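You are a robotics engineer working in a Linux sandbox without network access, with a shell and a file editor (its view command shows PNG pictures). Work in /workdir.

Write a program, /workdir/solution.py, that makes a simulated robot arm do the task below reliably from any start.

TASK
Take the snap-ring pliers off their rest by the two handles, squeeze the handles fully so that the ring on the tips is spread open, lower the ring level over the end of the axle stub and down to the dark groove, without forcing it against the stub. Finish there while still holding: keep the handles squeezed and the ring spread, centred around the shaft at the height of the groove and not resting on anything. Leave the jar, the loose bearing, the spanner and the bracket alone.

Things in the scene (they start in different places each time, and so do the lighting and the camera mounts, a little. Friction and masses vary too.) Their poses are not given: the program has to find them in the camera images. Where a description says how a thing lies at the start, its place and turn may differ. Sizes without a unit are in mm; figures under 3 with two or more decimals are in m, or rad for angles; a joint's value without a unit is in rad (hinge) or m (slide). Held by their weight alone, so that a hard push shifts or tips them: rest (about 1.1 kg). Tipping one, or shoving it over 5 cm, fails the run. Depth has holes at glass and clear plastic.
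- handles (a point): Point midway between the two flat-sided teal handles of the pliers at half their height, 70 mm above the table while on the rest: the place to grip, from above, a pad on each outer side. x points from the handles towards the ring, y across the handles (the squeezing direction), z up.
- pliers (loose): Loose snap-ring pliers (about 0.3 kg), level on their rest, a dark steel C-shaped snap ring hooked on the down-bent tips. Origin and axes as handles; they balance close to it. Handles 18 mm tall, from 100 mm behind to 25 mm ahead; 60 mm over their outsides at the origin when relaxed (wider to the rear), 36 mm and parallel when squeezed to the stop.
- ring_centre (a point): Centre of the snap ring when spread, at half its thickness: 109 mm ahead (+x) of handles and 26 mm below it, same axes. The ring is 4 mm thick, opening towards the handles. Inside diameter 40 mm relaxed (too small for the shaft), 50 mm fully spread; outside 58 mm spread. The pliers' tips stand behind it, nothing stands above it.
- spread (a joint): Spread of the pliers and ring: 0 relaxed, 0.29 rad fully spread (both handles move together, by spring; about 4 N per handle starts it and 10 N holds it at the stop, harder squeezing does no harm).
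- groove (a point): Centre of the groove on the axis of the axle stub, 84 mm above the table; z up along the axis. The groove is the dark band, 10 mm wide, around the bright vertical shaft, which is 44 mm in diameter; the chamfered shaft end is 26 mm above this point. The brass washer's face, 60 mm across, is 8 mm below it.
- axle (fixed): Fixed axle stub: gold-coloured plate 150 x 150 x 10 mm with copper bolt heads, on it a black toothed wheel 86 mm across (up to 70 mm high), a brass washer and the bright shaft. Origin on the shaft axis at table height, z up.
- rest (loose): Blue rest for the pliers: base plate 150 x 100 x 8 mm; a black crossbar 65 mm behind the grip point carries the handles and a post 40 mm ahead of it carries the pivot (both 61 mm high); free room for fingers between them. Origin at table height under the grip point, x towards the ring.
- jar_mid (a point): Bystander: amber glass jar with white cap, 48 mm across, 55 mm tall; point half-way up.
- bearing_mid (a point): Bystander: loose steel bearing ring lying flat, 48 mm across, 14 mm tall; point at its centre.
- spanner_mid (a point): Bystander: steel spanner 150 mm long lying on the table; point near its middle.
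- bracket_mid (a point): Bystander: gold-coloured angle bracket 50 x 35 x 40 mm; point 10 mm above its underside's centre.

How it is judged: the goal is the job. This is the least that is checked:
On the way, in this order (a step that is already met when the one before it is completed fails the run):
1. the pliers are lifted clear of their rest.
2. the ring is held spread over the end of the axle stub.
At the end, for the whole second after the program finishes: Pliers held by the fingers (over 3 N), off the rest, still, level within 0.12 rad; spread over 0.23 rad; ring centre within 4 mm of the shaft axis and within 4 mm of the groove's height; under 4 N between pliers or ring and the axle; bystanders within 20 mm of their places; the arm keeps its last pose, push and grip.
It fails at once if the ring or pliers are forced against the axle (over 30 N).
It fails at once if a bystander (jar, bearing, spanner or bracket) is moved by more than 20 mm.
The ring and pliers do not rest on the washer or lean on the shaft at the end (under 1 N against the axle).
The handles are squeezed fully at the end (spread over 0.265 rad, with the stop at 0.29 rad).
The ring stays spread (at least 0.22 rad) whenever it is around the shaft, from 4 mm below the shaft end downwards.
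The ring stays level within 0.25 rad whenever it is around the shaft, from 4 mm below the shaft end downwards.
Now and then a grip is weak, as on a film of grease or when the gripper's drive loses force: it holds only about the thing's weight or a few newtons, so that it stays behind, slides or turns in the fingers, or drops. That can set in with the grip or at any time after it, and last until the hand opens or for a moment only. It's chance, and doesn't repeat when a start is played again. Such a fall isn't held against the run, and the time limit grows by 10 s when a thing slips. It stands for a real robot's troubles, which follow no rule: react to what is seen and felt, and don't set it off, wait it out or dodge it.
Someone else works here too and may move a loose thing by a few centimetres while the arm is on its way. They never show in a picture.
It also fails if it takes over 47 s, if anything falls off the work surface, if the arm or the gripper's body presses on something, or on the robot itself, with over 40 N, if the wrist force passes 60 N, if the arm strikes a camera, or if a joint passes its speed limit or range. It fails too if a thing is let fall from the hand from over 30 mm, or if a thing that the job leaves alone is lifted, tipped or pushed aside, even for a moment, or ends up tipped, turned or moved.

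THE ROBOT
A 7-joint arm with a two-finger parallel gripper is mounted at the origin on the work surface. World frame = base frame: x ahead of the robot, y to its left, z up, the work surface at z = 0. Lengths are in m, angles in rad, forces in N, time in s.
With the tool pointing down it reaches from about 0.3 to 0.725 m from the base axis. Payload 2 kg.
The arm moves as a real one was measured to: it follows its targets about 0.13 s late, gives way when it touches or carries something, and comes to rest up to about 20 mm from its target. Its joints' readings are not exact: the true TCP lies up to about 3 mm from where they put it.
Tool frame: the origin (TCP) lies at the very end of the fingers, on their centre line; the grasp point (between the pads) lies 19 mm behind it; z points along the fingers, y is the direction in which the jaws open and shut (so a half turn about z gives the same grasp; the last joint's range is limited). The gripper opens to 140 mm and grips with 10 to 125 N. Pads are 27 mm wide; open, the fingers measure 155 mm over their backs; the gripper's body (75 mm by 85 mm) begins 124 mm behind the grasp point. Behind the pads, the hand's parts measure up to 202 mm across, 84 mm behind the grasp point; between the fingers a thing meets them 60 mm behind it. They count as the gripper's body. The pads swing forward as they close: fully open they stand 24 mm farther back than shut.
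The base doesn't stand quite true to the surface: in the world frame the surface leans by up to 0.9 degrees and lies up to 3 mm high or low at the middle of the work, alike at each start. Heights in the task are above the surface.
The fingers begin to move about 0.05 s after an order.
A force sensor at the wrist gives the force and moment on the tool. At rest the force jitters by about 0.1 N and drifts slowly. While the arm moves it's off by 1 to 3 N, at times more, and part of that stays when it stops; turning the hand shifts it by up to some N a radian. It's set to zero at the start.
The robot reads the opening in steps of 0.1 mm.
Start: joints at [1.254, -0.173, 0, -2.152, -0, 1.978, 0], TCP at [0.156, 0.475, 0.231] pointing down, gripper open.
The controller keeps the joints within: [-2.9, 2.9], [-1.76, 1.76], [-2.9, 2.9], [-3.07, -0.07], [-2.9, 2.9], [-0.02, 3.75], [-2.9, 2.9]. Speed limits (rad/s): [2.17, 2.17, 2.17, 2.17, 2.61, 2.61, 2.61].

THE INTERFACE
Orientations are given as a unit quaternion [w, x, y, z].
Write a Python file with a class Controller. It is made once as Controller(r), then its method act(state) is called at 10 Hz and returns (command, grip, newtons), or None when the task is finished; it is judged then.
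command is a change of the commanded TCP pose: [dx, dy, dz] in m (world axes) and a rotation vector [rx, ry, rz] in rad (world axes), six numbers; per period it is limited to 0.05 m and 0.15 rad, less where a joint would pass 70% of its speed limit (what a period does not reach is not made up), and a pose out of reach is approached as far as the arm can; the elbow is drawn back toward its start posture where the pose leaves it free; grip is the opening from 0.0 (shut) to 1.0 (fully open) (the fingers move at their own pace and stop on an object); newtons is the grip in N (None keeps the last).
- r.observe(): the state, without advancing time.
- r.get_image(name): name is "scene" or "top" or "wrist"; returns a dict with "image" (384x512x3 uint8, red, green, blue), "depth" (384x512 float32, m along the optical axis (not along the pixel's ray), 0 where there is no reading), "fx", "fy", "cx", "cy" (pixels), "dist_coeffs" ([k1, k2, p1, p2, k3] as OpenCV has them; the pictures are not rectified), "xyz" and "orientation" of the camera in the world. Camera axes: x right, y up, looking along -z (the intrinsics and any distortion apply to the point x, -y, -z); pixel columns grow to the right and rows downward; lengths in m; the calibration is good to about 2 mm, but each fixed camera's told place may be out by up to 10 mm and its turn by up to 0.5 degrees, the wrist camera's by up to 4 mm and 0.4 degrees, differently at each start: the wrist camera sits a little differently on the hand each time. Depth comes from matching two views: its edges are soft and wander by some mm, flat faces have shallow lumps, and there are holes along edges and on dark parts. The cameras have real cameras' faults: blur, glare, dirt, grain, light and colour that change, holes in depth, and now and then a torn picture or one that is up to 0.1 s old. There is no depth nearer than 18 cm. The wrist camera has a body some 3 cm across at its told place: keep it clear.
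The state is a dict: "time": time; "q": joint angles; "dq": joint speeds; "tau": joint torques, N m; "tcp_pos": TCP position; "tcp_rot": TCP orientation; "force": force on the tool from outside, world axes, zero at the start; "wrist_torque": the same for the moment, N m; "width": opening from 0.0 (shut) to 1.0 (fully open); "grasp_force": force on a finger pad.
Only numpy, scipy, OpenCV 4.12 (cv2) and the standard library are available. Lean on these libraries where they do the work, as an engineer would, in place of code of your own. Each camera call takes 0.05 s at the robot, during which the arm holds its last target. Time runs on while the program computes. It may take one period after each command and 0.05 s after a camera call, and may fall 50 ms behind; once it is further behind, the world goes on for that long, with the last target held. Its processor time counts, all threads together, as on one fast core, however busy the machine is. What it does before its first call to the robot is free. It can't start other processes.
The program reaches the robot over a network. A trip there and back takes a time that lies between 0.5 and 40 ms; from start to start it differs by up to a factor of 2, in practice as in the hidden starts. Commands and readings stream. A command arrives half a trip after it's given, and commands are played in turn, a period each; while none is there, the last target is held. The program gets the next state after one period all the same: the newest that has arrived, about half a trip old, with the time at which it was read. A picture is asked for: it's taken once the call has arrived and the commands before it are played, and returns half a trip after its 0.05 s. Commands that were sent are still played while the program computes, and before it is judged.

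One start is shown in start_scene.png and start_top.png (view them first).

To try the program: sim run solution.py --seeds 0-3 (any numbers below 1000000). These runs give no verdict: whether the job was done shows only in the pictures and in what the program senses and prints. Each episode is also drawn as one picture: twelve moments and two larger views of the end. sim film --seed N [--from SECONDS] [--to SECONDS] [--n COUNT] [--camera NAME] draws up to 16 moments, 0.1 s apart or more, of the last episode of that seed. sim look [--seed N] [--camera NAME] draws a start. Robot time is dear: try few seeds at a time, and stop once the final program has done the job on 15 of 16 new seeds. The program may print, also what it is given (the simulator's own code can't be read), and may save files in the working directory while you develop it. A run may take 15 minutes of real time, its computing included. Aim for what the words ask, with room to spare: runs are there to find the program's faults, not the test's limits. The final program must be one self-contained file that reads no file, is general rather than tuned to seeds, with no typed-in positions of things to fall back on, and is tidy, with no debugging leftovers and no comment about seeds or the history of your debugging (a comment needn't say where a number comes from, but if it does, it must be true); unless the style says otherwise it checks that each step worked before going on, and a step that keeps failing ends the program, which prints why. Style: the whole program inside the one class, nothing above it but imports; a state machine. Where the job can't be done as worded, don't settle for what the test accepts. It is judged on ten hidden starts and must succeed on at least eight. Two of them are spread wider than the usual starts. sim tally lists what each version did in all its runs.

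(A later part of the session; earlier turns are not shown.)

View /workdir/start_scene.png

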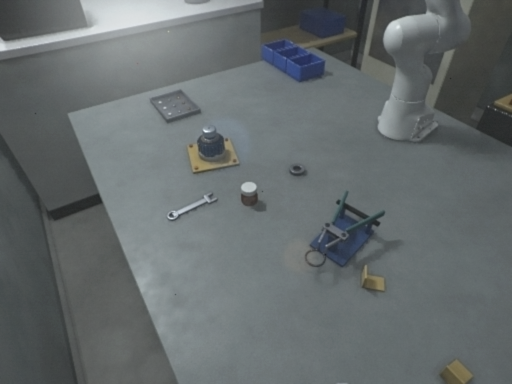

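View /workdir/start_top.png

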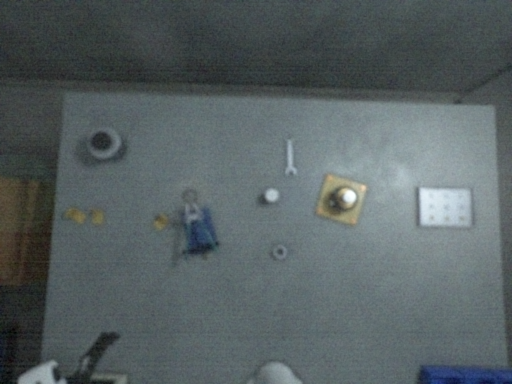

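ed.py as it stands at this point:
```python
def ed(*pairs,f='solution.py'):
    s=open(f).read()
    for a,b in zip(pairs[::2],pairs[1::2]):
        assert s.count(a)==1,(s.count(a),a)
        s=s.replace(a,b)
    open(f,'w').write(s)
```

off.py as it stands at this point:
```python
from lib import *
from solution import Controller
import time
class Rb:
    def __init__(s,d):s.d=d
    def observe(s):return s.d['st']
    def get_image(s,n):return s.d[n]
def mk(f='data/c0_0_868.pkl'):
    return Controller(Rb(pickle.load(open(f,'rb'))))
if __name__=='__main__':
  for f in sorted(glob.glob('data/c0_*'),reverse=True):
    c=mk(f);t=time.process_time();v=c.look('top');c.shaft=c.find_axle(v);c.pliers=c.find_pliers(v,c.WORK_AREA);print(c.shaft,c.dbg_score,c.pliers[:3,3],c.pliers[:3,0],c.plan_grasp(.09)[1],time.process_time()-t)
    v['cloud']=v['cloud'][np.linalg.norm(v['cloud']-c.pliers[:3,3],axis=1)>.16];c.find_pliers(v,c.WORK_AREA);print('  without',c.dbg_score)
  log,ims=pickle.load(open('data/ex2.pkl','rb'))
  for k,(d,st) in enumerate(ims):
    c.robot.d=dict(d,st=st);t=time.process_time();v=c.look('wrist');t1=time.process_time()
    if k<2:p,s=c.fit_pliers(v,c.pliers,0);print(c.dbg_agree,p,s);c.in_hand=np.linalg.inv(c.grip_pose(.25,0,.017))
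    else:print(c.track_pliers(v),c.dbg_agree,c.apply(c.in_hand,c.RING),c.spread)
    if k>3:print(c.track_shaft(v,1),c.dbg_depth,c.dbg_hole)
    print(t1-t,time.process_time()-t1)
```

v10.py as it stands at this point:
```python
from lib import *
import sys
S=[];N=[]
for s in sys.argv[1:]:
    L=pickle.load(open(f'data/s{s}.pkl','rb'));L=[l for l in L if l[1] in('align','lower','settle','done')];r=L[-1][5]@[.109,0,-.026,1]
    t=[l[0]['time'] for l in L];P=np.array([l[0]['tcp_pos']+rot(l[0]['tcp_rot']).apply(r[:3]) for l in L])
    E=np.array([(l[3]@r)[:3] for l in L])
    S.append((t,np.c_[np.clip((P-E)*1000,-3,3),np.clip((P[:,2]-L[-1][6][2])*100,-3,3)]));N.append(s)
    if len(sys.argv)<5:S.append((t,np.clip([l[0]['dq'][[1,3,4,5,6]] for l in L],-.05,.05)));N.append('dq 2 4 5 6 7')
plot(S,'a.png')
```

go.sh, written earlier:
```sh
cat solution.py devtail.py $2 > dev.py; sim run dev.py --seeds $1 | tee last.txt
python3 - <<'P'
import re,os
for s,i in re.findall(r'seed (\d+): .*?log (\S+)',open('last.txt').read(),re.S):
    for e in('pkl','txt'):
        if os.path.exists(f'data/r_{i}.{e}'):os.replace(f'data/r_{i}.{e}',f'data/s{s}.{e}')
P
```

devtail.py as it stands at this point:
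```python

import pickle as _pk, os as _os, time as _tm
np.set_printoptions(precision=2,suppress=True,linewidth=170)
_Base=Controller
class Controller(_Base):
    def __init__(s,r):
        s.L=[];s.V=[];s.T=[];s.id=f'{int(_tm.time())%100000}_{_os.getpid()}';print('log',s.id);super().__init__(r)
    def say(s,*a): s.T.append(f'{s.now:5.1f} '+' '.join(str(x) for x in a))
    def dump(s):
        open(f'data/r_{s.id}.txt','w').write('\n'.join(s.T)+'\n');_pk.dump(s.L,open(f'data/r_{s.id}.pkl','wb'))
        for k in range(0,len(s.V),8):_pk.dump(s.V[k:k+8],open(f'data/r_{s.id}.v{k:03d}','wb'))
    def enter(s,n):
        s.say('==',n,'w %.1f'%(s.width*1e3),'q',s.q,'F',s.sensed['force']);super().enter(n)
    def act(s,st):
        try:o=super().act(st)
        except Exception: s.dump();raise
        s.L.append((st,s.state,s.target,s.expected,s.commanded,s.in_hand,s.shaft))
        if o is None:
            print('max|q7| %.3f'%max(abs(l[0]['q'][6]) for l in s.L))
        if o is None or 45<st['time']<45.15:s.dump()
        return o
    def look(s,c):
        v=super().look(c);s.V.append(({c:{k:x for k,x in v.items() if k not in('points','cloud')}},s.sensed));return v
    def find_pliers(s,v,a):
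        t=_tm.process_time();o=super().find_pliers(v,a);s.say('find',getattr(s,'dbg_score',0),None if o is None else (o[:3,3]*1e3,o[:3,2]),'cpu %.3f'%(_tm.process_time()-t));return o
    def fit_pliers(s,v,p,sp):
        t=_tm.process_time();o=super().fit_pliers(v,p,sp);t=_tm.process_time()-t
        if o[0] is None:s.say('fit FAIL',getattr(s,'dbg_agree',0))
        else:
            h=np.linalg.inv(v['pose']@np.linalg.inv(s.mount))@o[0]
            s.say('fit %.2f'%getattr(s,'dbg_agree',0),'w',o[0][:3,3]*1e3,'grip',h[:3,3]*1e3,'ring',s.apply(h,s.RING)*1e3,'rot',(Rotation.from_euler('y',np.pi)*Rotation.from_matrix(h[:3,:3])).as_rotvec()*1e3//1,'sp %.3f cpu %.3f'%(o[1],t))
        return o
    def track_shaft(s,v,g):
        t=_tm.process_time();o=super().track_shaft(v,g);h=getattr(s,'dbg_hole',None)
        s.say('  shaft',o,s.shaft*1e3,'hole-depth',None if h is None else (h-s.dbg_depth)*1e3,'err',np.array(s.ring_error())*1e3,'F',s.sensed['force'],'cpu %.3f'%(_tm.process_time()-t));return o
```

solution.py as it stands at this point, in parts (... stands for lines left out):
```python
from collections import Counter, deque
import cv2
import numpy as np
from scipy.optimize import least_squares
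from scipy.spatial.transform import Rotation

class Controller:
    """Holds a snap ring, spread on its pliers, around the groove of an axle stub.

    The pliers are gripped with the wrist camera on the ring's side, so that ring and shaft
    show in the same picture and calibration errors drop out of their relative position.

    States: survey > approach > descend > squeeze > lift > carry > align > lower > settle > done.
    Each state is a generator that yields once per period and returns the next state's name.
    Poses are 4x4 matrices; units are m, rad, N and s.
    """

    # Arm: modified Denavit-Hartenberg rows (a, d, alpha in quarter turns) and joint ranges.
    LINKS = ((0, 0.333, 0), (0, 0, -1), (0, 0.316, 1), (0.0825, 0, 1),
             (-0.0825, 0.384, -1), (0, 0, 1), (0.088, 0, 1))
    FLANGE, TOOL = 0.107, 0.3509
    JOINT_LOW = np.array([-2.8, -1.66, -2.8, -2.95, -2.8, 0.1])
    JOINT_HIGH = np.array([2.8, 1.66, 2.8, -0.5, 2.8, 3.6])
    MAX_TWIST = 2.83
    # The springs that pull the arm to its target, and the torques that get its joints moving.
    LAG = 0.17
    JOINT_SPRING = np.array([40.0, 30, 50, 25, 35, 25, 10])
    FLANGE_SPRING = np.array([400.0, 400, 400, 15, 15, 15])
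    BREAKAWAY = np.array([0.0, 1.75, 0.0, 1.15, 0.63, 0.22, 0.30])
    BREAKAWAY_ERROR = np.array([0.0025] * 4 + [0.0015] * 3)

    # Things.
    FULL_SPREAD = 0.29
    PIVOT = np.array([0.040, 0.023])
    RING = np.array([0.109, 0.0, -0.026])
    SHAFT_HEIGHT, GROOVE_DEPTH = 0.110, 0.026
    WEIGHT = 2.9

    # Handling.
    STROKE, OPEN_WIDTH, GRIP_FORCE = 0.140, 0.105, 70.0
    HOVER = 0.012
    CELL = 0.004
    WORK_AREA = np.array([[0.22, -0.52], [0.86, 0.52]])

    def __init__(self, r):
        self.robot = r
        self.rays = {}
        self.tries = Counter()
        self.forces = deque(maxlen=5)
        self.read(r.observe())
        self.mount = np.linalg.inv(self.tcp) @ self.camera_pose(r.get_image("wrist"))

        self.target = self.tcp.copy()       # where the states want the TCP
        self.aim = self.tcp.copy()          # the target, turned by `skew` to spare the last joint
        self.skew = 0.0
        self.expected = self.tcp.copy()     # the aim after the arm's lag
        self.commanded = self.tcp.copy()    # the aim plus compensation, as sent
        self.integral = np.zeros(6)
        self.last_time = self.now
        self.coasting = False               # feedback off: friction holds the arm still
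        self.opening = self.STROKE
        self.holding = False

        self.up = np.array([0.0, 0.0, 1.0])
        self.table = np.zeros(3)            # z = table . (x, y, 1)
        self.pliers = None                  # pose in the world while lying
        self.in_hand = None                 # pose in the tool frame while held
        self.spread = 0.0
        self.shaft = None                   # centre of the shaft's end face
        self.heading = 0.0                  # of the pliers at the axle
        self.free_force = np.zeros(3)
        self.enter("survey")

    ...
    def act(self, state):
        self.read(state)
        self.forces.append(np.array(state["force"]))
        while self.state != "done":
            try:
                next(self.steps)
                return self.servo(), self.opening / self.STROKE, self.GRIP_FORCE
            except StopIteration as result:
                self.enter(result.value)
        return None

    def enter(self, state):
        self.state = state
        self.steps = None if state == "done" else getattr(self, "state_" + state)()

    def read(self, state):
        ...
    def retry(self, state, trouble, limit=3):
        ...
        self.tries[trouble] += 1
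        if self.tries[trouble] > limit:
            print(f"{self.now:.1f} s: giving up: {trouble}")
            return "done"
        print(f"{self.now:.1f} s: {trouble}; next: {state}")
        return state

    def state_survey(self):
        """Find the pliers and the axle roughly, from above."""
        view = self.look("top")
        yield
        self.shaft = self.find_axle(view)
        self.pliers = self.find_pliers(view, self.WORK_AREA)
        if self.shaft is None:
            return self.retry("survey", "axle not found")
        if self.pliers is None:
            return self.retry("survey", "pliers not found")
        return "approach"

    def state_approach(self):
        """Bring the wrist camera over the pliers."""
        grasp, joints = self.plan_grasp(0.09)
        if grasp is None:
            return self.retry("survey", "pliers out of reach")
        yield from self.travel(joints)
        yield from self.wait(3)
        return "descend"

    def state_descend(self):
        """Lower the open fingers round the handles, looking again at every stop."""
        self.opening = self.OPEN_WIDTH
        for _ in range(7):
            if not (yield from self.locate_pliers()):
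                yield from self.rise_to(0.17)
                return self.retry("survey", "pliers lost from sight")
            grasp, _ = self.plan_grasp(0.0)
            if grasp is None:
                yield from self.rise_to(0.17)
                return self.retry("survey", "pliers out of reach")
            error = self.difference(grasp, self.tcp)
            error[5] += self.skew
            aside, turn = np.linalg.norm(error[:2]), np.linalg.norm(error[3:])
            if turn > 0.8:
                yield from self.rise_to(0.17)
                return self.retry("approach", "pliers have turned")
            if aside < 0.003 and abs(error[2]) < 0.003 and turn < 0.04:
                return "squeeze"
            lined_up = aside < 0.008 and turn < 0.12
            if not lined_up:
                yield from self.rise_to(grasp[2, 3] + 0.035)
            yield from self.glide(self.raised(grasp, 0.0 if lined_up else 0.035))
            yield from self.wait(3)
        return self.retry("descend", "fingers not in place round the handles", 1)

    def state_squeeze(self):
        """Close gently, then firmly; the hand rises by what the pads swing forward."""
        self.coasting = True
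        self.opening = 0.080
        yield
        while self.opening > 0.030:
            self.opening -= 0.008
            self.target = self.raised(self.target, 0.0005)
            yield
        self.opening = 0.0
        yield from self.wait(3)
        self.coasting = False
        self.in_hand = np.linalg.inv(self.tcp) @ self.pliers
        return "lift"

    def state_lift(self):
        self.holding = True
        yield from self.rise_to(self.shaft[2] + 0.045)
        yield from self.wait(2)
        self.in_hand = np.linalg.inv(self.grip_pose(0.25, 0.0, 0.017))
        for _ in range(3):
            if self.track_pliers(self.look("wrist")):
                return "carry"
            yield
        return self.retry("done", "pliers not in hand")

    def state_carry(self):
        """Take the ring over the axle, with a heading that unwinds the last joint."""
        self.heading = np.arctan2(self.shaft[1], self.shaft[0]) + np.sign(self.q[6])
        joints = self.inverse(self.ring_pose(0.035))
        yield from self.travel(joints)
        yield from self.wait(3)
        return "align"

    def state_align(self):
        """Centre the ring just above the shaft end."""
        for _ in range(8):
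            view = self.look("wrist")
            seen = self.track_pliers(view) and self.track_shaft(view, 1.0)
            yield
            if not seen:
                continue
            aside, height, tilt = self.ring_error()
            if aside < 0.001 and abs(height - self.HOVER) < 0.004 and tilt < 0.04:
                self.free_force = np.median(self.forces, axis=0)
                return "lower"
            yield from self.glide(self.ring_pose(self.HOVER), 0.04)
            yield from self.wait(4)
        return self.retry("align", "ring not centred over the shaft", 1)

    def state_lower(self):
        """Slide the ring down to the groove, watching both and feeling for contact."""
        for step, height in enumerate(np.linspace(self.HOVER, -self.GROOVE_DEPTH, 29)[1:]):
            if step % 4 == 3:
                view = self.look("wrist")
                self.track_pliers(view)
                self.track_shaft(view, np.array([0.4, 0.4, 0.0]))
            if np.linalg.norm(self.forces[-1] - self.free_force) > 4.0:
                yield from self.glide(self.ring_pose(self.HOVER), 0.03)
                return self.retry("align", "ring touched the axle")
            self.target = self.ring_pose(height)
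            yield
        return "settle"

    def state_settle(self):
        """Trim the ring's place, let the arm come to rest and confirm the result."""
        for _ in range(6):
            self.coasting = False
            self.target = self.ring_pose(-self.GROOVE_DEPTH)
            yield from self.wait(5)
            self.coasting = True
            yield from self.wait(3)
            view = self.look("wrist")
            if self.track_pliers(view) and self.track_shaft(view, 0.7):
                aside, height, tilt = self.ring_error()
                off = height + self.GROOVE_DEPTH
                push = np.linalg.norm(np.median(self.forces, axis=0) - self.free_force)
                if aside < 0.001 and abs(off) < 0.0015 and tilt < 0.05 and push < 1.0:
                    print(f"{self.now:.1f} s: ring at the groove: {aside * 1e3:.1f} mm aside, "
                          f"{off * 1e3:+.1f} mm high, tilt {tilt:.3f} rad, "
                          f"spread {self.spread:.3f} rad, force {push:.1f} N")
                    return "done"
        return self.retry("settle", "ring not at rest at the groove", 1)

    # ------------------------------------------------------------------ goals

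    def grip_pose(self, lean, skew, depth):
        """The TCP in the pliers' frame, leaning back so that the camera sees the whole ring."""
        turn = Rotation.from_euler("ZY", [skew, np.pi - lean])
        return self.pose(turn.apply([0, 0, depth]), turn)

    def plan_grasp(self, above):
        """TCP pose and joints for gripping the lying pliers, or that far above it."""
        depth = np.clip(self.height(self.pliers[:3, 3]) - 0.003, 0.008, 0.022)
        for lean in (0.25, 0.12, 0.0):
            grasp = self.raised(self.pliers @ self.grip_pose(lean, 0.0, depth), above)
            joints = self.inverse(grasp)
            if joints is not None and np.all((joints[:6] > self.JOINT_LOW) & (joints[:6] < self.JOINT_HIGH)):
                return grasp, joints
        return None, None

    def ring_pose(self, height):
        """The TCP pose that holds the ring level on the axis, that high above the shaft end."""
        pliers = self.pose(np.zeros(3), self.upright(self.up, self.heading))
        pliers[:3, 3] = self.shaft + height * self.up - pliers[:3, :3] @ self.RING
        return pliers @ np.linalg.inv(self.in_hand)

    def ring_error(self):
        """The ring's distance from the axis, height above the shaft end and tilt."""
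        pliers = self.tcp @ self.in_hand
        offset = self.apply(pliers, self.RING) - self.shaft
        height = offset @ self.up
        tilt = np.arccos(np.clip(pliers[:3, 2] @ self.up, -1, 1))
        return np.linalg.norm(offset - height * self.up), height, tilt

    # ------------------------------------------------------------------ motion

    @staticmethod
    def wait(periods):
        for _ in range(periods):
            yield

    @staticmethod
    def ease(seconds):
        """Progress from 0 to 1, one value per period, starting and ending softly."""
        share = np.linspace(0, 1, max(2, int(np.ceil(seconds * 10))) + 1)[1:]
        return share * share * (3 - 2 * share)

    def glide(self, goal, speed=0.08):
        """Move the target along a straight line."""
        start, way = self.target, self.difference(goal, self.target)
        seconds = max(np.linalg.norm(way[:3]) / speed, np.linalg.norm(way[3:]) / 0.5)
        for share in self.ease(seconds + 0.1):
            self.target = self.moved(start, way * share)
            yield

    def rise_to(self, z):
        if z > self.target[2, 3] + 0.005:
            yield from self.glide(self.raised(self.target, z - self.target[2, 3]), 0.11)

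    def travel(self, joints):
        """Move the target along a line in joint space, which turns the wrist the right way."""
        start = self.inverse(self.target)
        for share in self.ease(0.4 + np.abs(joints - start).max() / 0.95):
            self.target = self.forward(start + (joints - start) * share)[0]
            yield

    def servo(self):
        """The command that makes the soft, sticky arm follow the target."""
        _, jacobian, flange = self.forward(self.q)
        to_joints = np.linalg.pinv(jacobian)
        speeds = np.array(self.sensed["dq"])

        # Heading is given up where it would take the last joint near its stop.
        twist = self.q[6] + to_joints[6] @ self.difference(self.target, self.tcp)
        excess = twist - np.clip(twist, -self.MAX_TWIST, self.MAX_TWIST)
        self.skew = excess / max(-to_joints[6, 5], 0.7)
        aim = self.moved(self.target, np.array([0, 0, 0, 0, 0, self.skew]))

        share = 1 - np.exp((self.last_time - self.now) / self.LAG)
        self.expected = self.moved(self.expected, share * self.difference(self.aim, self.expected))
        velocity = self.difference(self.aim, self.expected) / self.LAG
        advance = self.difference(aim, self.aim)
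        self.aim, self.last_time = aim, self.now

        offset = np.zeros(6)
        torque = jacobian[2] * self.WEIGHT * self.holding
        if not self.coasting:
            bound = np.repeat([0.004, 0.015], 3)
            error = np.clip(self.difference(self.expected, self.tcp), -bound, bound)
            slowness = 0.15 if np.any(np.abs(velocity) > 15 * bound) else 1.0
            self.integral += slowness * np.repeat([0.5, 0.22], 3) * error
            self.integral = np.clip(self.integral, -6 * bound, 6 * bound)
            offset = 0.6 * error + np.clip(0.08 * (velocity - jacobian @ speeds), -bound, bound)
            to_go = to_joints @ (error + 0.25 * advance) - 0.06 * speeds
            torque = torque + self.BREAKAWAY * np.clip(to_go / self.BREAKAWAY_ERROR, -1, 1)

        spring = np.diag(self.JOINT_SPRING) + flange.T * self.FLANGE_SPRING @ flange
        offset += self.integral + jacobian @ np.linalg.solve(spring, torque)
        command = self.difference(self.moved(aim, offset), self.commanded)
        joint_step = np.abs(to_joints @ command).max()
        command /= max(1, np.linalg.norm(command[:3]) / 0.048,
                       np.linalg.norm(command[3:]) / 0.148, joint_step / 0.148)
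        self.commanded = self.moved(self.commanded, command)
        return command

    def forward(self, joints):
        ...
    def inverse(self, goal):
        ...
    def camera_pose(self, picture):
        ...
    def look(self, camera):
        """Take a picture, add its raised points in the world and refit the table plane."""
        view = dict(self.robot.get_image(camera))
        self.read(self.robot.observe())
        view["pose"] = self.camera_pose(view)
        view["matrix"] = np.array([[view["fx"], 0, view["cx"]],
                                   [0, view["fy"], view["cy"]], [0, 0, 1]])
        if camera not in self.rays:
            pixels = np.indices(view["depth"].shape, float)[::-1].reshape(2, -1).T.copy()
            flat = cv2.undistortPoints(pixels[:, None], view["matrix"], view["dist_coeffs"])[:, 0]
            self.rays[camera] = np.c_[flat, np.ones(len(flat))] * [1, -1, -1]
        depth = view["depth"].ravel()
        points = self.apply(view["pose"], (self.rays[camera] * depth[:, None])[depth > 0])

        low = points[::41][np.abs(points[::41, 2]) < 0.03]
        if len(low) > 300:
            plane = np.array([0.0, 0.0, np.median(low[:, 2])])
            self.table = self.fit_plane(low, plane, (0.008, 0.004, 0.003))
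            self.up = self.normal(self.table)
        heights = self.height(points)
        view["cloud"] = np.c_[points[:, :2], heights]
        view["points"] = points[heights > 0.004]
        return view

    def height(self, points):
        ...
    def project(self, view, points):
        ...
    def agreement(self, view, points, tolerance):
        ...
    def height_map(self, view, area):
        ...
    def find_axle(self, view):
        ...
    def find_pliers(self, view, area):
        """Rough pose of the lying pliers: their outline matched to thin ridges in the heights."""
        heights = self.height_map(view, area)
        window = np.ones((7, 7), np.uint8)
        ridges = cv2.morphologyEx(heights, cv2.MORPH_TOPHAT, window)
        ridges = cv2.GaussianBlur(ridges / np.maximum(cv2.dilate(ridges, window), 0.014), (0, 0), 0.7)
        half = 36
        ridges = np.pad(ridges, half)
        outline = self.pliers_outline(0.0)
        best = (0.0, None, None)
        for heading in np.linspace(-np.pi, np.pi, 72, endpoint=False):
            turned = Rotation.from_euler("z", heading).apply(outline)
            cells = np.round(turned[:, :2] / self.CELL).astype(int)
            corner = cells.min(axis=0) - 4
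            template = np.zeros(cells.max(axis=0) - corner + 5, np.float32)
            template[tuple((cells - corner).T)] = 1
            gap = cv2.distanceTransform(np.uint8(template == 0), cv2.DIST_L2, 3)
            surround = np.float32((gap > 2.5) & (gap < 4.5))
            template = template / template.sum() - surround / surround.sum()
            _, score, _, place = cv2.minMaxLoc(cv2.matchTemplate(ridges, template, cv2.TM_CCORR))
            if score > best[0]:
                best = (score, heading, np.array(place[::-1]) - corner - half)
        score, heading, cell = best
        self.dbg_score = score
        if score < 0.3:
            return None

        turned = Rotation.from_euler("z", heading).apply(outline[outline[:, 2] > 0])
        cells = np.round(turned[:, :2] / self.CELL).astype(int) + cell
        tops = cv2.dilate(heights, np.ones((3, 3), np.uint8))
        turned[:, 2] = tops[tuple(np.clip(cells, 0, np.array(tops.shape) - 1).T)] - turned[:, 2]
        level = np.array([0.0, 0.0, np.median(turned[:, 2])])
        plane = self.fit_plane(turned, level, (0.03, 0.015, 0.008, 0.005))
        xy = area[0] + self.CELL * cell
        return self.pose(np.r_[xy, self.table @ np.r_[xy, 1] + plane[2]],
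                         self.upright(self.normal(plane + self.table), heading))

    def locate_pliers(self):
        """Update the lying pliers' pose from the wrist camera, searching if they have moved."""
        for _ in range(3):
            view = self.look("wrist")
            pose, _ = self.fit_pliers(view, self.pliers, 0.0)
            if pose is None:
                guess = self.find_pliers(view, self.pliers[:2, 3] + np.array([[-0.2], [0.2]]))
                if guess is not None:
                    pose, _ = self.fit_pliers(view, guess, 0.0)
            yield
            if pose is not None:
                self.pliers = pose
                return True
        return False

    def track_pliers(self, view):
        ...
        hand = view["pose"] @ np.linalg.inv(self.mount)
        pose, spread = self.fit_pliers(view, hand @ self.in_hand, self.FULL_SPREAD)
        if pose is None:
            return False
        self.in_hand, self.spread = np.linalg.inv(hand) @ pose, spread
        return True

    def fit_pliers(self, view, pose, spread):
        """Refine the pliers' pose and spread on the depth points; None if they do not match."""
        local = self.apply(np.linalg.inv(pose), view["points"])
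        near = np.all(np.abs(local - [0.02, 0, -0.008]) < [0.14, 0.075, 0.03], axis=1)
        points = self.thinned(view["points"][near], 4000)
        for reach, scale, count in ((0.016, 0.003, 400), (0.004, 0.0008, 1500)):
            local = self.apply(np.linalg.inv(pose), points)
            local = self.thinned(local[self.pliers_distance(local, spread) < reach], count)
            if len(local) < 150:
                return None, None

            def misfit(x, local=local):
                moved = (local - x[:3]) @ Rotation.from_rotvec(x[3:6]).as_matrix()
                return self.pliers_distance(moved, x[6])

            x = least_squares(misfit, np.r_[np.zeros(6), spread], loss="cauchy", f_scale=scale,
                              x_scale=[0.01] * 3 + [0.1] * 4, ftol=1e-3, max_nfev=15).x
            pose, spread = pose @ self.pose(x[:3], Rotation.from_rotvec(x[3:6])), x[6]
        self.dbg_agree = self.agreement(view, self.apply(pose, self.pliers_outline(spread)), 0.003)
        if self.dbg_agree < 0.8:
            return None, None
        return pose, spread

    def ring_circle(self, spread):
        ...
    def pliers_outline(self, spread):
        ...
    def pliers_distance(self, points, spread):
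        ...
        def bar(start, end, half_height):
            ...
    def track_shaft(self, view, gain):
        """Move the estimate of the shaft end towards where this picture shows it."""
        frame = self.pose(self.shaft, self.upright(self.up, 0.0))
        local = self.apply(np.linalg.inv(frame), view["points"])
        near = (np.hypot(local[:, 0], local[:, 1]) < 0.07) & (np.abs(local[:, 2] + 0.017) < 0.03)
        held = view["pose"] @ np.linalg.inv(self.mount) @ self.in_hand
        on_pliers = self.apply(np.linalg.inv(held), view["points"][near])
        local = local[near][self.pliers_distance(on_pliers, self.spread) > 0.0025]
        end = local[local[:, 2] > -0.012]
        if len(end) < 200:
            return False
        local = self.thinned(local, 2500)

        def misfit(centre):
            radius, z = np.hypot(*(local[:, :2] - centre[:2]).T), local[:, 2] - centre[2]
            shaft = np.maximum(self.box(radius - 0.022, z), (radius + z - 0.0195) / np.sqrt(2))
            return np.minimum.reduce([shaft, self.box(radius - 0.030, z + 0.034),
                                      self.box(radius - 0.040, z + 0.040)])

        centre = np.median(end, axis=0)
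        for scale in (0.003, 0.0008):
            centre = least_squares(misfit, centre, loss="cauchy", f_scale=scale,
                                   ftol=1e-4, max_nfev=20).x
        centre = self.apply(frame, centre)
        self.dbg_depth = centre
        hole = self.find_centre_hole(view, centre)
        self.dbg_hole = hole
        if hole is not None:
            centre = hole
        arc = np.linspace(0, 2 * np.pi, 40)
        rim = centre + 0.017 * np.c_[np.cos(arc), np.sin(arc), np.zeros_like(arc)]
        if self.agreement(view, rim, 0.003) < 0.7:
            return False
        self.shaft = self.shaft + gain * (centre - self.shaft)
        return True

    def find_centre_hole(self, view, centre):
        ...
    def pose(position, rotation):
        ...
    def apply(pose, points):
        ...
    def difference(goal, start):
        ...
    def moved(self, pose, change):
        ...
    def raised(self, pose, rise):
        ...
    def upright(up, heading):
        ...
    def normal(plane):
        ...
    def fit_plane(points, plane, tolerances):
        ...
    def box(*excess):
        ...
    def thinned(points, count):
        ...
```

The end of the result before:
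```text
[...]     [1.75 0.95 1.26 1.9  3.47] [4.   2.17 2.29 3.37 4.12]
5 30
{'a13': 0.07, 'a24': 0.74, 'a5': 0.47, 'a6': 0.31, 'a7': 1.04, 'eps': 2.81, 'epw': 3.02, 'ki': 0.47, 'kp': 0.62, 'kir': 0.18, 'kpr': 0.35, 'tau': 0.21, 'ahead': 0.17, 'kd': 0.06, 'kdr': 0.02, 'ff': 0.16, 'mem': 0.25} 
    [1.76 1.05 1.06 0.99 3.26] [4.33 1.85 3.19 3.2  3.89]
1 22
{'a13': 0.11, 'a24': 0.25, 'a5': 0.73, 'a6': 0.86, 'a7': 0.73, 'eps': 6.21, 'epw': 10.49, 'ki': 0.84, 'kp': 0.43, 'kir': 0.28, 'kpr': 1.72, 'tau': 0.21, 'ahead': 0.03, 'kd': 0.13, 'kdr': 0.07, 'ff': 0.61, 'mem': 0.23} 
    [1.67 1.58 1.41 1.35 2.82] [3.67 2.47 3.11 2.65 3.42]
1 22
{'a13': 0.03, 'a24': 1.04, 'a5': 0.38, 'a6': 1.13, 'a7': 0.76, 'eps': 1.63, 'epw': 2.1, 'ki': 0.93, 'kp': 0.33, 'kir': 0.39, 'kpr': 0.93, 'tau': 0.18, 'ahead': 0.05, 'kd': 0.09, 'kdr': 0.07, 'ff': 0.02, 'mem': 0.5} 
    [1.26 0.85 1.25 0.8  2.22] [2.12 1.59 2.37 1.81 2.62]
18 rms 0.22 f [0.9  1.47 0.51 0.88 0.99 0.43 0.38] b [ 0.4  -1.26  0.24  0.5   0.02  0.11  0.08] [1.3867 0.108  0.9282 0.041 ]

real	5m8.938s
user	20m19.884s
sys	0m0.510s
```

```bash
cd /workdir; python3 - <<'E'
from ed import ed
s=open('solution.py').read()
cut=lambda a,b:s[s.index(a):s.index(b)]
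ed(cut("    def state_survey","    def ring_pose"),'''    def state_survey(self):
        """Find the pliers and the axle roughly with the fixed cameras."""
        for camera in ("top", "top", "scene"):
            view = self.look(camera)
            yield
            if self.shaft is None:
                self.shaft = self.find_axle(view)
            self.pliers = self.find_pliers(view, self.WORK_AREA)
            if self.shaft is not None and self.pliers is not None:
                return "approach"
        return self.retry("retreat", "axle not found" if self.shaft is None else "pliers not found")

    def state_retreat(self):
        """Take the arm out of the fixed cameras' view."""
        yield from self.travel(np.r_[self.start_joints[:6], self.q[6] / 2])
        return "survey"

    def state_approach(self):
        """Bring the wrist camera over the pliers."""
        grasp = self.plan_grasp()
        joints = None if grasp is None else self.reach(self.at_height(grasp, self.CLEAR_HEIGHT))
        if joints is None:
            return self.retry("survey", "pliers out of reach")
        yield from self.travel(joints)
        yield from self.wait(3)
        return "descend"

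    def state_descend(self):
        """Lower the open fingers round the handles, looking again at every stop."""
        self.opening = self.OPEN_WIDTH
        for _ in range(7):
            if not (yield from self.locate_pliers()):
                yield from self.rise_to(self.CLEAR_HEIGHT)
                return self.retry("survey", "no upright pliers under the hand")
            grasp = self.plan_grasp()
            if grasp is None or np.abs(self.inverse(grasp) - self.q)[6] > 0.8 \\
                    or np.linalg.norm((grasp - self.tcp)[:2, 3]) > 0.06:
                yield from self.rise_to(self.CLEAR_HEIGHT)
                return self.retry("approach", "pliers lie elsewhere")
            error = self.difference(grasp, self.tcp) + [0, 0, 0, 0, 0, self.skew]
            aside, turn = np.linalg.norm(error[:2]), np.linalg.norm(error[3:])
            if aside < 0.003 and abs(error[2]) < 0.003 and turn < 0.04:
                return "squeeze"
            if aside > 0.007 or turn > 0.1 or error[2] < -0.05:
                grasp = self.raised(grasp, 0.035)
                yield from self.rise_to(grasp[2, 3])
            if not (yield from self.glide(grasp, 0.07, force_limit=9.0)):
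                yield from self.rise_to(self.tcp[2, 3] + 0.04)
                return self.retry("descend", "fingers met something")
            yield from self.wait(3)
        return self.retry("descend", "fingers not in place round the handles", 1)

    def state_squeeze(self):
        """Close gently, then firmly; the hand rises as the pads swing forward."""
        self.coasting = True
        for self.opening in np.linspace(0.080, 0.024, 8):
            self.target = self.raised(self.target, 0.0004)
            yield
        self.opening = 0.0
        yield from self.wait(3)
        self.in_hand = np.linalg.inv(self.tcp) @ self.pliers
        if (yield from self.measure_grip()) and self.squeezed() and self.seated():
            self.slips = 0
            return "lift"
        return self.retry("release", "handles not squeezed properly", 4)

    def state_lift(self):
        """Lift just clear, see that the pliers came along, then go up to carrying height."""
        self.holding = True
        for height in (self.tcp[2, 3] + 0.012, self.CARRY_HEIGHT):
            yield from self.rise_to(height)
            yield from self.wait(2)
            if not (yield from self.still_held()):
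                return "recover"
        return "carry"

    def state_carry(self):
        """Take the ring over the axle, with a heading that unwinds the last joint."""
        for turn in (1.0, 0.6, 1.4):
            self.heading = np.arctan2(self.shaft[1], self.shaft[0]) + np.copysign(turn, self.q[6])
            joints = self.reach(self.ring_pose(0.042))
            if joints is not None:
                yield from self.travel(joints)
                yield from self.wait(3)
                return "align"
        return self.retry("put_back", "axle out of reach", 1)

    def state_align(self):
        """Centre the ring just above the shaft end."""
        for _ in range(8):
            if not (yield from self.still_held()):
                return "recover"
            seen = self.track_shaft(self.view, 1.0)
            yield
            if not seen:
                continue
            aside, height, tilt = self.ring_error()
            if aside < 0.001 and abs(height - self.HOVER) < 0.003 and tilt < 0.04:
                self.free_force = self.steady_force()
                return "lower"
            if not (yield from self.glide(self.ring_pose(self.HOVER), 0.025, force_limit=8.0)):
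                return "recover"
            yield from self.wait(4)
        return self.retry("lift", "ring not centred over the shaft", 2)

    def state_lower(self):
        """Slide the ring down to the groove, watching the grip and feeling for contact."""
        pace = np.convolve(np.ones(27), np.ones(4))
        for step, share in enumerate(np.cumsum(pace) / pace.sum()):
            if step % 5 == 4:
                if not (yield from self.still_held(gain=0.1)):
                    return "recover"
                self.track_shaft(self.view, np.array([0.3, 0.3, 0.0]))
            if np.linalg.norm(self.forces[-1] - self.free_force) > 4.0:
                self.target = self.tcp
                return self.retry("align", "ring touched the axle")
            self.target = self.ring_pose(self.HOVER - share * (self.HOVER + self.GROOVE_DEPTH))
            yield
        return "settle"

    def state_settle(self):
        """Trim the ring's place, let the arm come to rest and confirm the result."""
        for _ in range(6):
            self.coasting = False
            self.target = self.ring_pose(-self.GROOVE_DEPTH)
            yield from self.wait(7)
            self.coasting = True
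            yield from self.wait(4)
            if not (yield from self.still_held()):
                return "recover"
            if not self.track_shaft(self.view, 0.7):
                continue
            aside, height, tilt = self.ring_error()
            high = height + self.GROOVE_DEPTH
            push = np.linalg.norm(self.steady_force() - self.free_force)
            if aside < 0.001 and abs(high) < 0.0015 and tilt < 0.05 and push < 1.0 \\
                    and self.creep < 0.001:
                print(f"{self.now:.1f} s: ring at the groove: {aside * 1e3:.1f} mm aside, "
                      f"{high * 1e3:+.1f} mm high, tilt {tilt:.3f} rad, "
                      f"spread {self.spread:.2f} rad, force {push:.1f} N")
                return "done"
        return self.retry("align", "ring not free and at rest at the groove", 1)

    def state_recover(self):
        """After a slip: go on once if the grip is still good, else take the pliers afresh."""
        self.target = self.aim
        self.slips += 1
        seen = yield from self.measure_grip()
        if self.width < self.EMPTY_WIDTH:
            self.pliers = self.tcp @ self.in_hand
            return self.retry("release", "pliers left the hand")
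        if seen and self.squeezed() and self.seated() and self.slips == 1:
            return self.retry("align" if self.over_shaft() else "lift", "pliers shifted in the hand")
        return self.retry("put_back", "grip does not hold")

    def state_put_back(self):
        """Set the pliers down where they were picked up, feeling for the support."""
        if self.over_shaft():
            if not (yield from self.glide(self.ring_pose(self.HOVER), 0.04, force_limit=12.0)):
                return self.retry("put_back", "ring stuck on the shaft", 1)
        place = self.pliers @ np.linalg.inv(self.in_hand)
        if place[2, 2] > -0.7 or self.reach(place) is None:
            place = self.plan_grasp()
        if np.linalg.norm((place - self.tcp)[:2, 3]) > 0.02:
            yield from self.rise_to(self.CARRY_HEIGHT)
            joints = self.reach(self.at_height(place, self.CARRY_HEIGHT))
            if joints is None:
                return self.retry("done", "no way back to the rest", 0)
            yield from self.travel(joints)
        free = True
        for height, speed, limit in ((0.015, 0.09, 8.0), (-0.06, 0.025, 5.0)):
            if free and self.tcp[2, 3] > place[2, 3] + height:
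                free = yield from self.glide(self.raised(place, height), speed, limit)
        return self.retry("done", "nothing under the pliers", 0) if free else "release"

    def state_release(self):
        """Let the handles spring open gently and clear the fingers."""
        self.holding = False
        for self.opening in np.linspace(self.width, self.OPEN_WIDTH, 7)[1:]:
            yield
        yield from self.wait(2)
        if self.width < self.OPEN_WIDTH - 0.01:
            return self.retry("release", "hand does not open")
        return "descend"

    # ------------------------------------------------------------------ goals and checks

    def plan_grasp(self):
        """The TCP pose for gripping the lying pliers, or None if they are out of reach.

        The hand leans back over the handles so that its camera sees the whole ring.
        """
        depth = np.clip(self.height(self.pliers[:3, 3]) - 0.003, 0.008, 0.021)
        for lean in (0.25, 0.12, 0.0):
            turn = Rotation.from_euler("y", np.pi - lean)
            grasp = self.pliers @ self.pose(turn.apply([0, 0, depth]), turn)
            if self.reach(grasp) is not None:
                return grasp
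        return None

    def squeezed(self):
        return self.EMPTY_WIDTH < self.width < 0.040 and self.sensed["grasp_force"] > 25

    def seated(self):
        """Whether the handles lie fully between the pads, with the ring spread and in view."""
        x, _, z = self.in_hand[:3, 3]
        lean = self.in_hand[2, 0]
        return abs(x) < 0.012 and -0.035 < z < -0.006 and -0.05 < lean < 0.45 and self.spread > 0.275

    def over_shaft(self):
        return self.ring_error()[0] < 0.01

    def steady_force(self):
        return np.median(self.forces, axis=0)

''',
cut("    def glide","    def rise_to"),'''    def glide(self, goal, speed, force_limit=np.inf):
        """Move the target along a straight line; stop and return False on meeting a force."""
        start, way = self.target, self.difference(goal, self.target)
        seconds = max(np.linalg.norm(way[:3]) / speed, np.linalg.norm(way[3:]) / 0.5)
        force = self.steady_force()
        for share in self.ease(seconds + 0.2):
            if np.linalg.norm(self.forces[-1] - force) > force_limit:
                self.target = self.tcp
                return False
            self.target = self.moved(start, way * share)
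            yield
        return True

''',
"self.raised(self.target, z - self.target[2, 3])","self.at_height(self.target, z)",
"    @staticmethod\n    def upright","    def at_height(self, pose, z):\n        return self.raised(pose, z - pose[2, 3])\n\n    @staticmethod\n    def upright",
'''        while self.state != "done":
''','''        if self.state in self.SQUEEZING and not self.squeezed() \\
                or self.state == "put_back" and self.width < self.EMPTY_WIDTH:
            self.enter("recover")
        while self.state != "done":
''',
"        self.state = state\n","        self.state = state\n        self.coasting = False\n",
'''    STROKE, OPEN_WIDTH, GRIP_FORCE = 0.140, 0.105, 70.0
    HOVER = 0.012
''','''    STROKE, OPEN_WIDTH, EMPTY_WIDTH = 0.140, 0.100, 0.025
    GRIP_FORCE = 70.0
    CLEAR_HEIGHT, CARRY_HEIGHT = 0.145, 0.160   # of the TCP, empty and loaded
    HOVER = 0.014                               # of the ring above the shaft end
    SQUEEZING = ("lift", "carry", "align", "lower", "settle")

    # Height maps: cell size and the corners of the area searched.
''',
"        self.spread = 0.0\n","        self.spread = 0.0\n        self.creep = 0.0                    # of the ring in the hand, at the last look\n        self.slips = 0                      # during the present grip\n",
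"        self.mount =","        self.start_joints = self.q\n        self.view = None\n        self.mount =",
"        return view\n","        self.view = view\n        return view\n",
"settle > done.\n","settle > done;\n    after a slip recover > put_back > release > descend; retreat if the arm blocks the view.\n",
cut("            yield\n            if pose is not None:\n                self.pliers","    def fit_pliers"),'''            yield
            if pose is not None and not self.upside_down(view, pose):
                self.pliers = pose
                return True
        return False

    def upside_down(self, view, pose):
        """Whether the ring shows above the handles' plane instead of below it."""
        outline = self.pliers_outline(0.0)
        flipped = outline[outline[:, 2] < 0] - [0, 0, 2 * self.RING[2]]
        return self.agreement(view, self.apply(pose, flipped), 0.003) > 0.5

    def hand_pose(self, view):
        """The TCP pose at the moment of a wrist picture."""
        return view["pose"] @ np.linalg.inv(self.mount)

    def measure_grip(self):
        """Find the pliers' pose in the hand afresh, even if they have turned between the pads."""
        for pitch in (0.0, 0.0, 0.3, -0.3, 0.6, -0.6):
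            if self.width < self.EMPTY_WIDTH:
                break
            view = self.look("wrist")
            guess = self.in_hand @ self.pose(np.zeros(3), Rotation.from_euler("y", pitch))
            spread = np.interp(self.width, [0.036, 0.068], [self.FULL_SPREAD, 0.0])
            pose, spread = self.fit_pliers(view, self.hand_pose(view) @ guess, spread)
            yield
            if pose is not None:
                self.in_hand, self.spread = np.linalg.inv(self.hand_pose(view)) @ pose, spread
                return True
        return False

    def still_held(self, gain=0.35):
        """Whether the spread pliers sit in the hand as before; if so, refine their pose."""
        sightings = 0
        for _ in range(4):
            view = self.look("wrist")
            pose, spread = self.fit_pliers(view, self.hand_pose(view) @ self.in_hand, self.spread)
            if pose is not None:
                seen = np.linalg.inv(self.hand_pose(view)) @ pose
                change = self.difference(seen, self.in_hand)
                self.creep = np.linalg.norm(self.apply(seen - self.in_hand, self.RING))
                if max(self.creep, np.linalg.norm(change[:3])) < 0.002 and spread > 0.275:
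                    self.in_hand = self.moved(self.in_hand, gain * change)
                    self.spread += gain * (spread - self.spread)
                    return self.seated()
                sightings += 1
                if sightings == 2:
                    break
            yield
        return False

''',
"LAG = 0.17","LAG = 0.18",
"[0.0, 1.75, 0.0, 1.15, 0.63, 0.22, 0.30]","[0.05, 1.15, 0.05, 0.75, 0.5, 0.24, 0.32]",
"    BREAKAWAY_ERROR = np.array([0.0025] * 4 + [0.0015] * 3)\n","",
"[0.5, 0.22]","[0.4, 0.15]",
'''            offset = 0.6 * error + np.clip(0.08 * (velocity - jacobian @ speeds), -bound, bound)
            to_go = to_joints @ (error + 0.25 * advance) - 0.06 * speeds
''','''            damping = np.repeat([0.07, 0.04], 3) * (velocity - jacobian @ speeds)
            offset = np.repeat([0.55, 0.4], 3) * error + np.clip(damping, -bound, bound)
            to_go = to_joints @ (error + 0.2 * advance + 0.14 * velocity) - 0.14 * speeds
''',"to_go / self.BREAKAWAY_ERROR","to_go / 0.0025",
"        self.dbg_score = score\n","",
'''        self.dbg_agree = self.agreement(view, self.apply(pose, self.pliers_outline(spread)), 0.003)
        if self.dbg_agree < 0.8:''','''        if self.agreement(view, self.apply(pose, self.pliers_outline(spread)), 0.003) < 0.8:''',
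"        self.dbg_depth = centre\n","","        self.dbg_hole = hole\n","")
open('devtail.py','a').write('''    def agreement(s,v,p,t):
        o=super().agreement(v,p,t);s.dbg_agree=o;return o
    def find_centre_hole(s,v,c):
        s.dbg_depth=c;s.dbg_hole=super().find_centre_hole(v,c);return s.dbg_hole
''')
ed("            print('max|q7| %.3f'%max(abs(l[0]['q'][6]) for l in s.L))","""            e=[]
            for l in s.L:
                if l[1] in('lower','settle'):
                    d=s.apply(s.pose(l[0]['tcp_pos'],Rotation.from_quat(np.roll(l[0]['tcp_rot'],-1)))@l[5],s.RING)-l[6];h=d@s.up
                    if h<.002:e.append((np.linalg.norm(d-h*s.up)*1e3,-h*1e3-26,np.linalg.norm(l[0]['force']-s.free_force)))
            print('max|q7| %.3f'%max(abs(l[0]['q'][6]) for l in s.L),'on shaft max aside, under, dF',np.max(e,0) if e else None,'fit fails',sum('FAIL' in t or 'shaft False' in t for t in s.T),'no hole',sum('depth None' in t for t in s.T))""",f='devtail.py')
E
cat > v11.py <<'E'
from off import *
for f in sorted(glob.glob('data/c0_*')):
    c=mk(f)
    for n in('top','scene'):
        v=c.look(n);p=c.find_pliers(v,c.WORK_AREA);print(n,c.find_axle(v),None if p is None else (p[:3,3],p[:3,0],p[:3,2]))
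E
python3 v11.py; bash go.sh 0-5 | grep -v -e drawn -e ' log'; python3 v10.py 0 1 2 3 4 5
```

View /workdir/a.png

```text
top [ 0.604  -0.076   0.1129] (array([0.572 , 0.2   , 0.0713]), array([ 0.9994, -0.0008,  0.0338]), array([-0.0338, -0.0234,  0.9992]))
scene [ 0.592  -0.072   0.0983] (array([0.556 , 0.2   , 0.0603]), array([ 0.9999, -0.0002,  0.0121]), array([-0.0121, -0.0198,  0.9997]))
top [ 0.652 -0.188  0.112] (array([0.56  , 0.196 , 0.0707]), array([ 0.9054, -0.422 ,  0.0477]), array([-0.0415,  0.0238,  0.9989]))
scene [ 0.644  -0.188   0.1132] (array([0.548 , 0.188 , 0.0753]), array([ 0.866 , -0.5001, -0.0023]), array([0.0148, 0.0211, 0.9997]))
top [0.472  0.24   0.1148] (array([ 0.52  , -0.164 ,  0.0778]), array([0.9658, 0.2586, 0.0184]), array([-0.0147, -0.0163,  0.9998]))
scene [0.476  0.252  0.1086] (array([ 0.524 , -0.152 ,  0.0696]), array([0.9654, 0.2575, 0.0406]), array([-0.0321, -0.037 ,  0.9988]))
top [0.464  0.304  0.1062] (array([ 0.472 , -0.192 ,  0.0629]), array([0.9657, 0.2576, 0.0315]), array([-0.0216, -0.0413,  0.9989]))
scene [0.476  0.288  0.0987] (array([ 0.48  , -0.204 ,  0.0573]), array([0.9657, 0.2579, 0.0293]), array([-0.0211, -0.0344,  0.9992]))
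seed 0: stopped at 0.33 s: the program stopped with an error, or used up its computing time (0.33 s, 0.05 s of it while the program computed)
  peaks (forces smoothed over 0.04 s; joint_speed as a share of its limit): {'wrist_N': 0.02, 'joint_speed': 0.0}
  printed:
    Traceback (most recent call last):
      File "/workdir/dev.py", line 812, in act
        try:o=super().act(st)
              ~~~~~~~~~~~^^^^
      File "/workdir/dev.py", line 95, in act
        next(self.steps)
        ~~~~^^^^^^^^^^^^
      File "/workdir/dev.py", line 141, in state_approach
        grasp = self.plan_grasp()
      File "/workdir/dev.py", line 318, in plan_grasp
        if self.reach(grasp) is not None:
           ^^^^^^^^^^
    AttributeError: 'Controller' object has no attribute 'reach'. Did you mean: 'read'?
seed 1: stopped at 0.30 s: the program stopped with an error, or used up its computing time (0.3 s, 0.05 s of it while the program computed)
  peaks (forces smoothed over 0.04 s; joint_speed as a share of its limit): {'wrist_N': 0.02, 'joint_speed': 0.0}
  printed:
    Traceback (most recent call last):
      File "/workdir/dev.py", line 812, in act
        try:o=super().act(st)
              ~~~~~~~~~~~^^^^
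      File "/workdir/dev.py", line 95, in act
        next(self.steps)
        ~~~~^^^^^^^^^^^^
      File "/workdir/dev.py", line 141, in state_approach
        grasp = self.plan_grasp()
      File "/workdir/dev.py", line 318, in plan_grasp
        if self.reach(grasp) is not None:
           ^^^^^^^^^^
    AttributeError: 'Controller' object has no attribute 'reach'. Did you mean: 'read'?
seed 2: stopped at 0.31 s: the program stopped with an error, or used up its computing time (0.31 s, 0.05 s of it while the program computed)
  peaks (forces smoothed over 0.04 s; joint_speed as a share of its limit): {'wrist_N': 0.02, 'joint_speed': 0.0}
  printed:
    Traceback (most recent call last):
      File "/workdir/dev.py", line 812, in act
        try:o=super().act(st)
              ~~~~~~~~~~~^^^^
      File "/workdir/dev.py", line 95, in act
        next(self.steps)
        ~~~~^^^^^^^^^^^^
      File "/workdir/dev.py", line 141, in state_approach
        grasp = self.plan_grasp()
      File "/workdir/dev.py", line 318, in plan_grasp
        if self.reach(grasp) is not None:
           ^^^^^^^^^^
    AttributeError: 'Controller' object has no attribute 'reach'. Did you mean: 'read'?
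seed 3: stopped at 0.25 s: the program stopped with an error, or used up its computing time (0.25 s)
  peaks (forces smoothed over 0.04 s; joint_speed as a share of its limit): {'wrist_N': 0.02, 'joint_speed': 0.0}
  printed:
    Traceback (most recent call last):
      File "/workdir/dev.py", line 812, in act
        try:o=super().act(st)
              ~~~~~~~~~~~^^^^
      File "/workdir/dev.py", line 95, in act
        next(self.steps)
        ~~~~^^^^^^^^^^^^
      File "/workdir/dev.py", line 141, in state_approach
        grasp = self.plan_grasp()
      File "/workdir/dev.py", line 318, in plan_grasp
        if self.reach(grasp) is not None:
           ^^^^^^^^^^
    AttributeError: 'Controller' object has no attribute 'reach'. Did you mean: 'read'?
seed 4: stopped at 0.28 s: the program stopped with an error, or used up its computing time (0.28 s)
  peaks (forces smoothed over 0.04 s; joint_speed as a share of its limit): {'wrist_N': 0.03, 'joint_speed': 0.0}
  printed:
    Traceback (most recent call last):
      File "/workdir/dev.py", line 812, in act
        try:o=super().act(st)
              ~~~~~~~~~~~^^^^
      File "/workdir/dev.py", line 95, in act
        next(self.steps)
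        ~~~~^^^^^^^^^^^^
      File "/workdir/dev.py", line 141, in state_approach
        grasp = self.plan_grasp()
      File "/workdir/dev.py", line 318, in plan_grasp
        if self.reach(grasp) is not None:
           ^^^^^^^^^^
    AttributeError: 'Controller' object has no attribute 'reach'. Did you mean: 'read'?
seed 5: stopped at 0.27 s: the program stopped with an error, or used up its computing time (0.27 s)
  peaks (forces smoothed over 0.04 s; joint_speed as a share of its limit): {'wrist_N': 0.02, 'joint_speed': 0.0}
  printed:
    Traceback (most recent call last):
      File "/workdir/dev.py", line 812, in act
        try:o=super().act(st)
              ~~~~~~~~~~~^^^^
      File "/workdir/dev.py", line 95, in act
        next(self.steps)
        ~~~~^^^^^^^^^^^^
      File "/workdir/dev.py", line 141, in state_approach
        grasp = self.plan_grasp()
      File "/workdir/dev.py", line 318, in plan_grasp
        if self.reach(grasp) is not None:
           ^^^^^^^^^^
    AttributeError: 'Controller' object has no attribute 'reach'. Did you mean: 'read'?
6 run
Traceback (most recent call last):
  File "/workdir/v10.py", line 5, in <module>
    L=pickle.load(open(f'data/s{s}.pkl','rb'));L=[l for l in L if l[1] in('align','lower','settle','done')];r=L[-1][5]@[.109,0,-.026,1]
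                                                                                                              ~^^^^
IndexError: list index out of range
```

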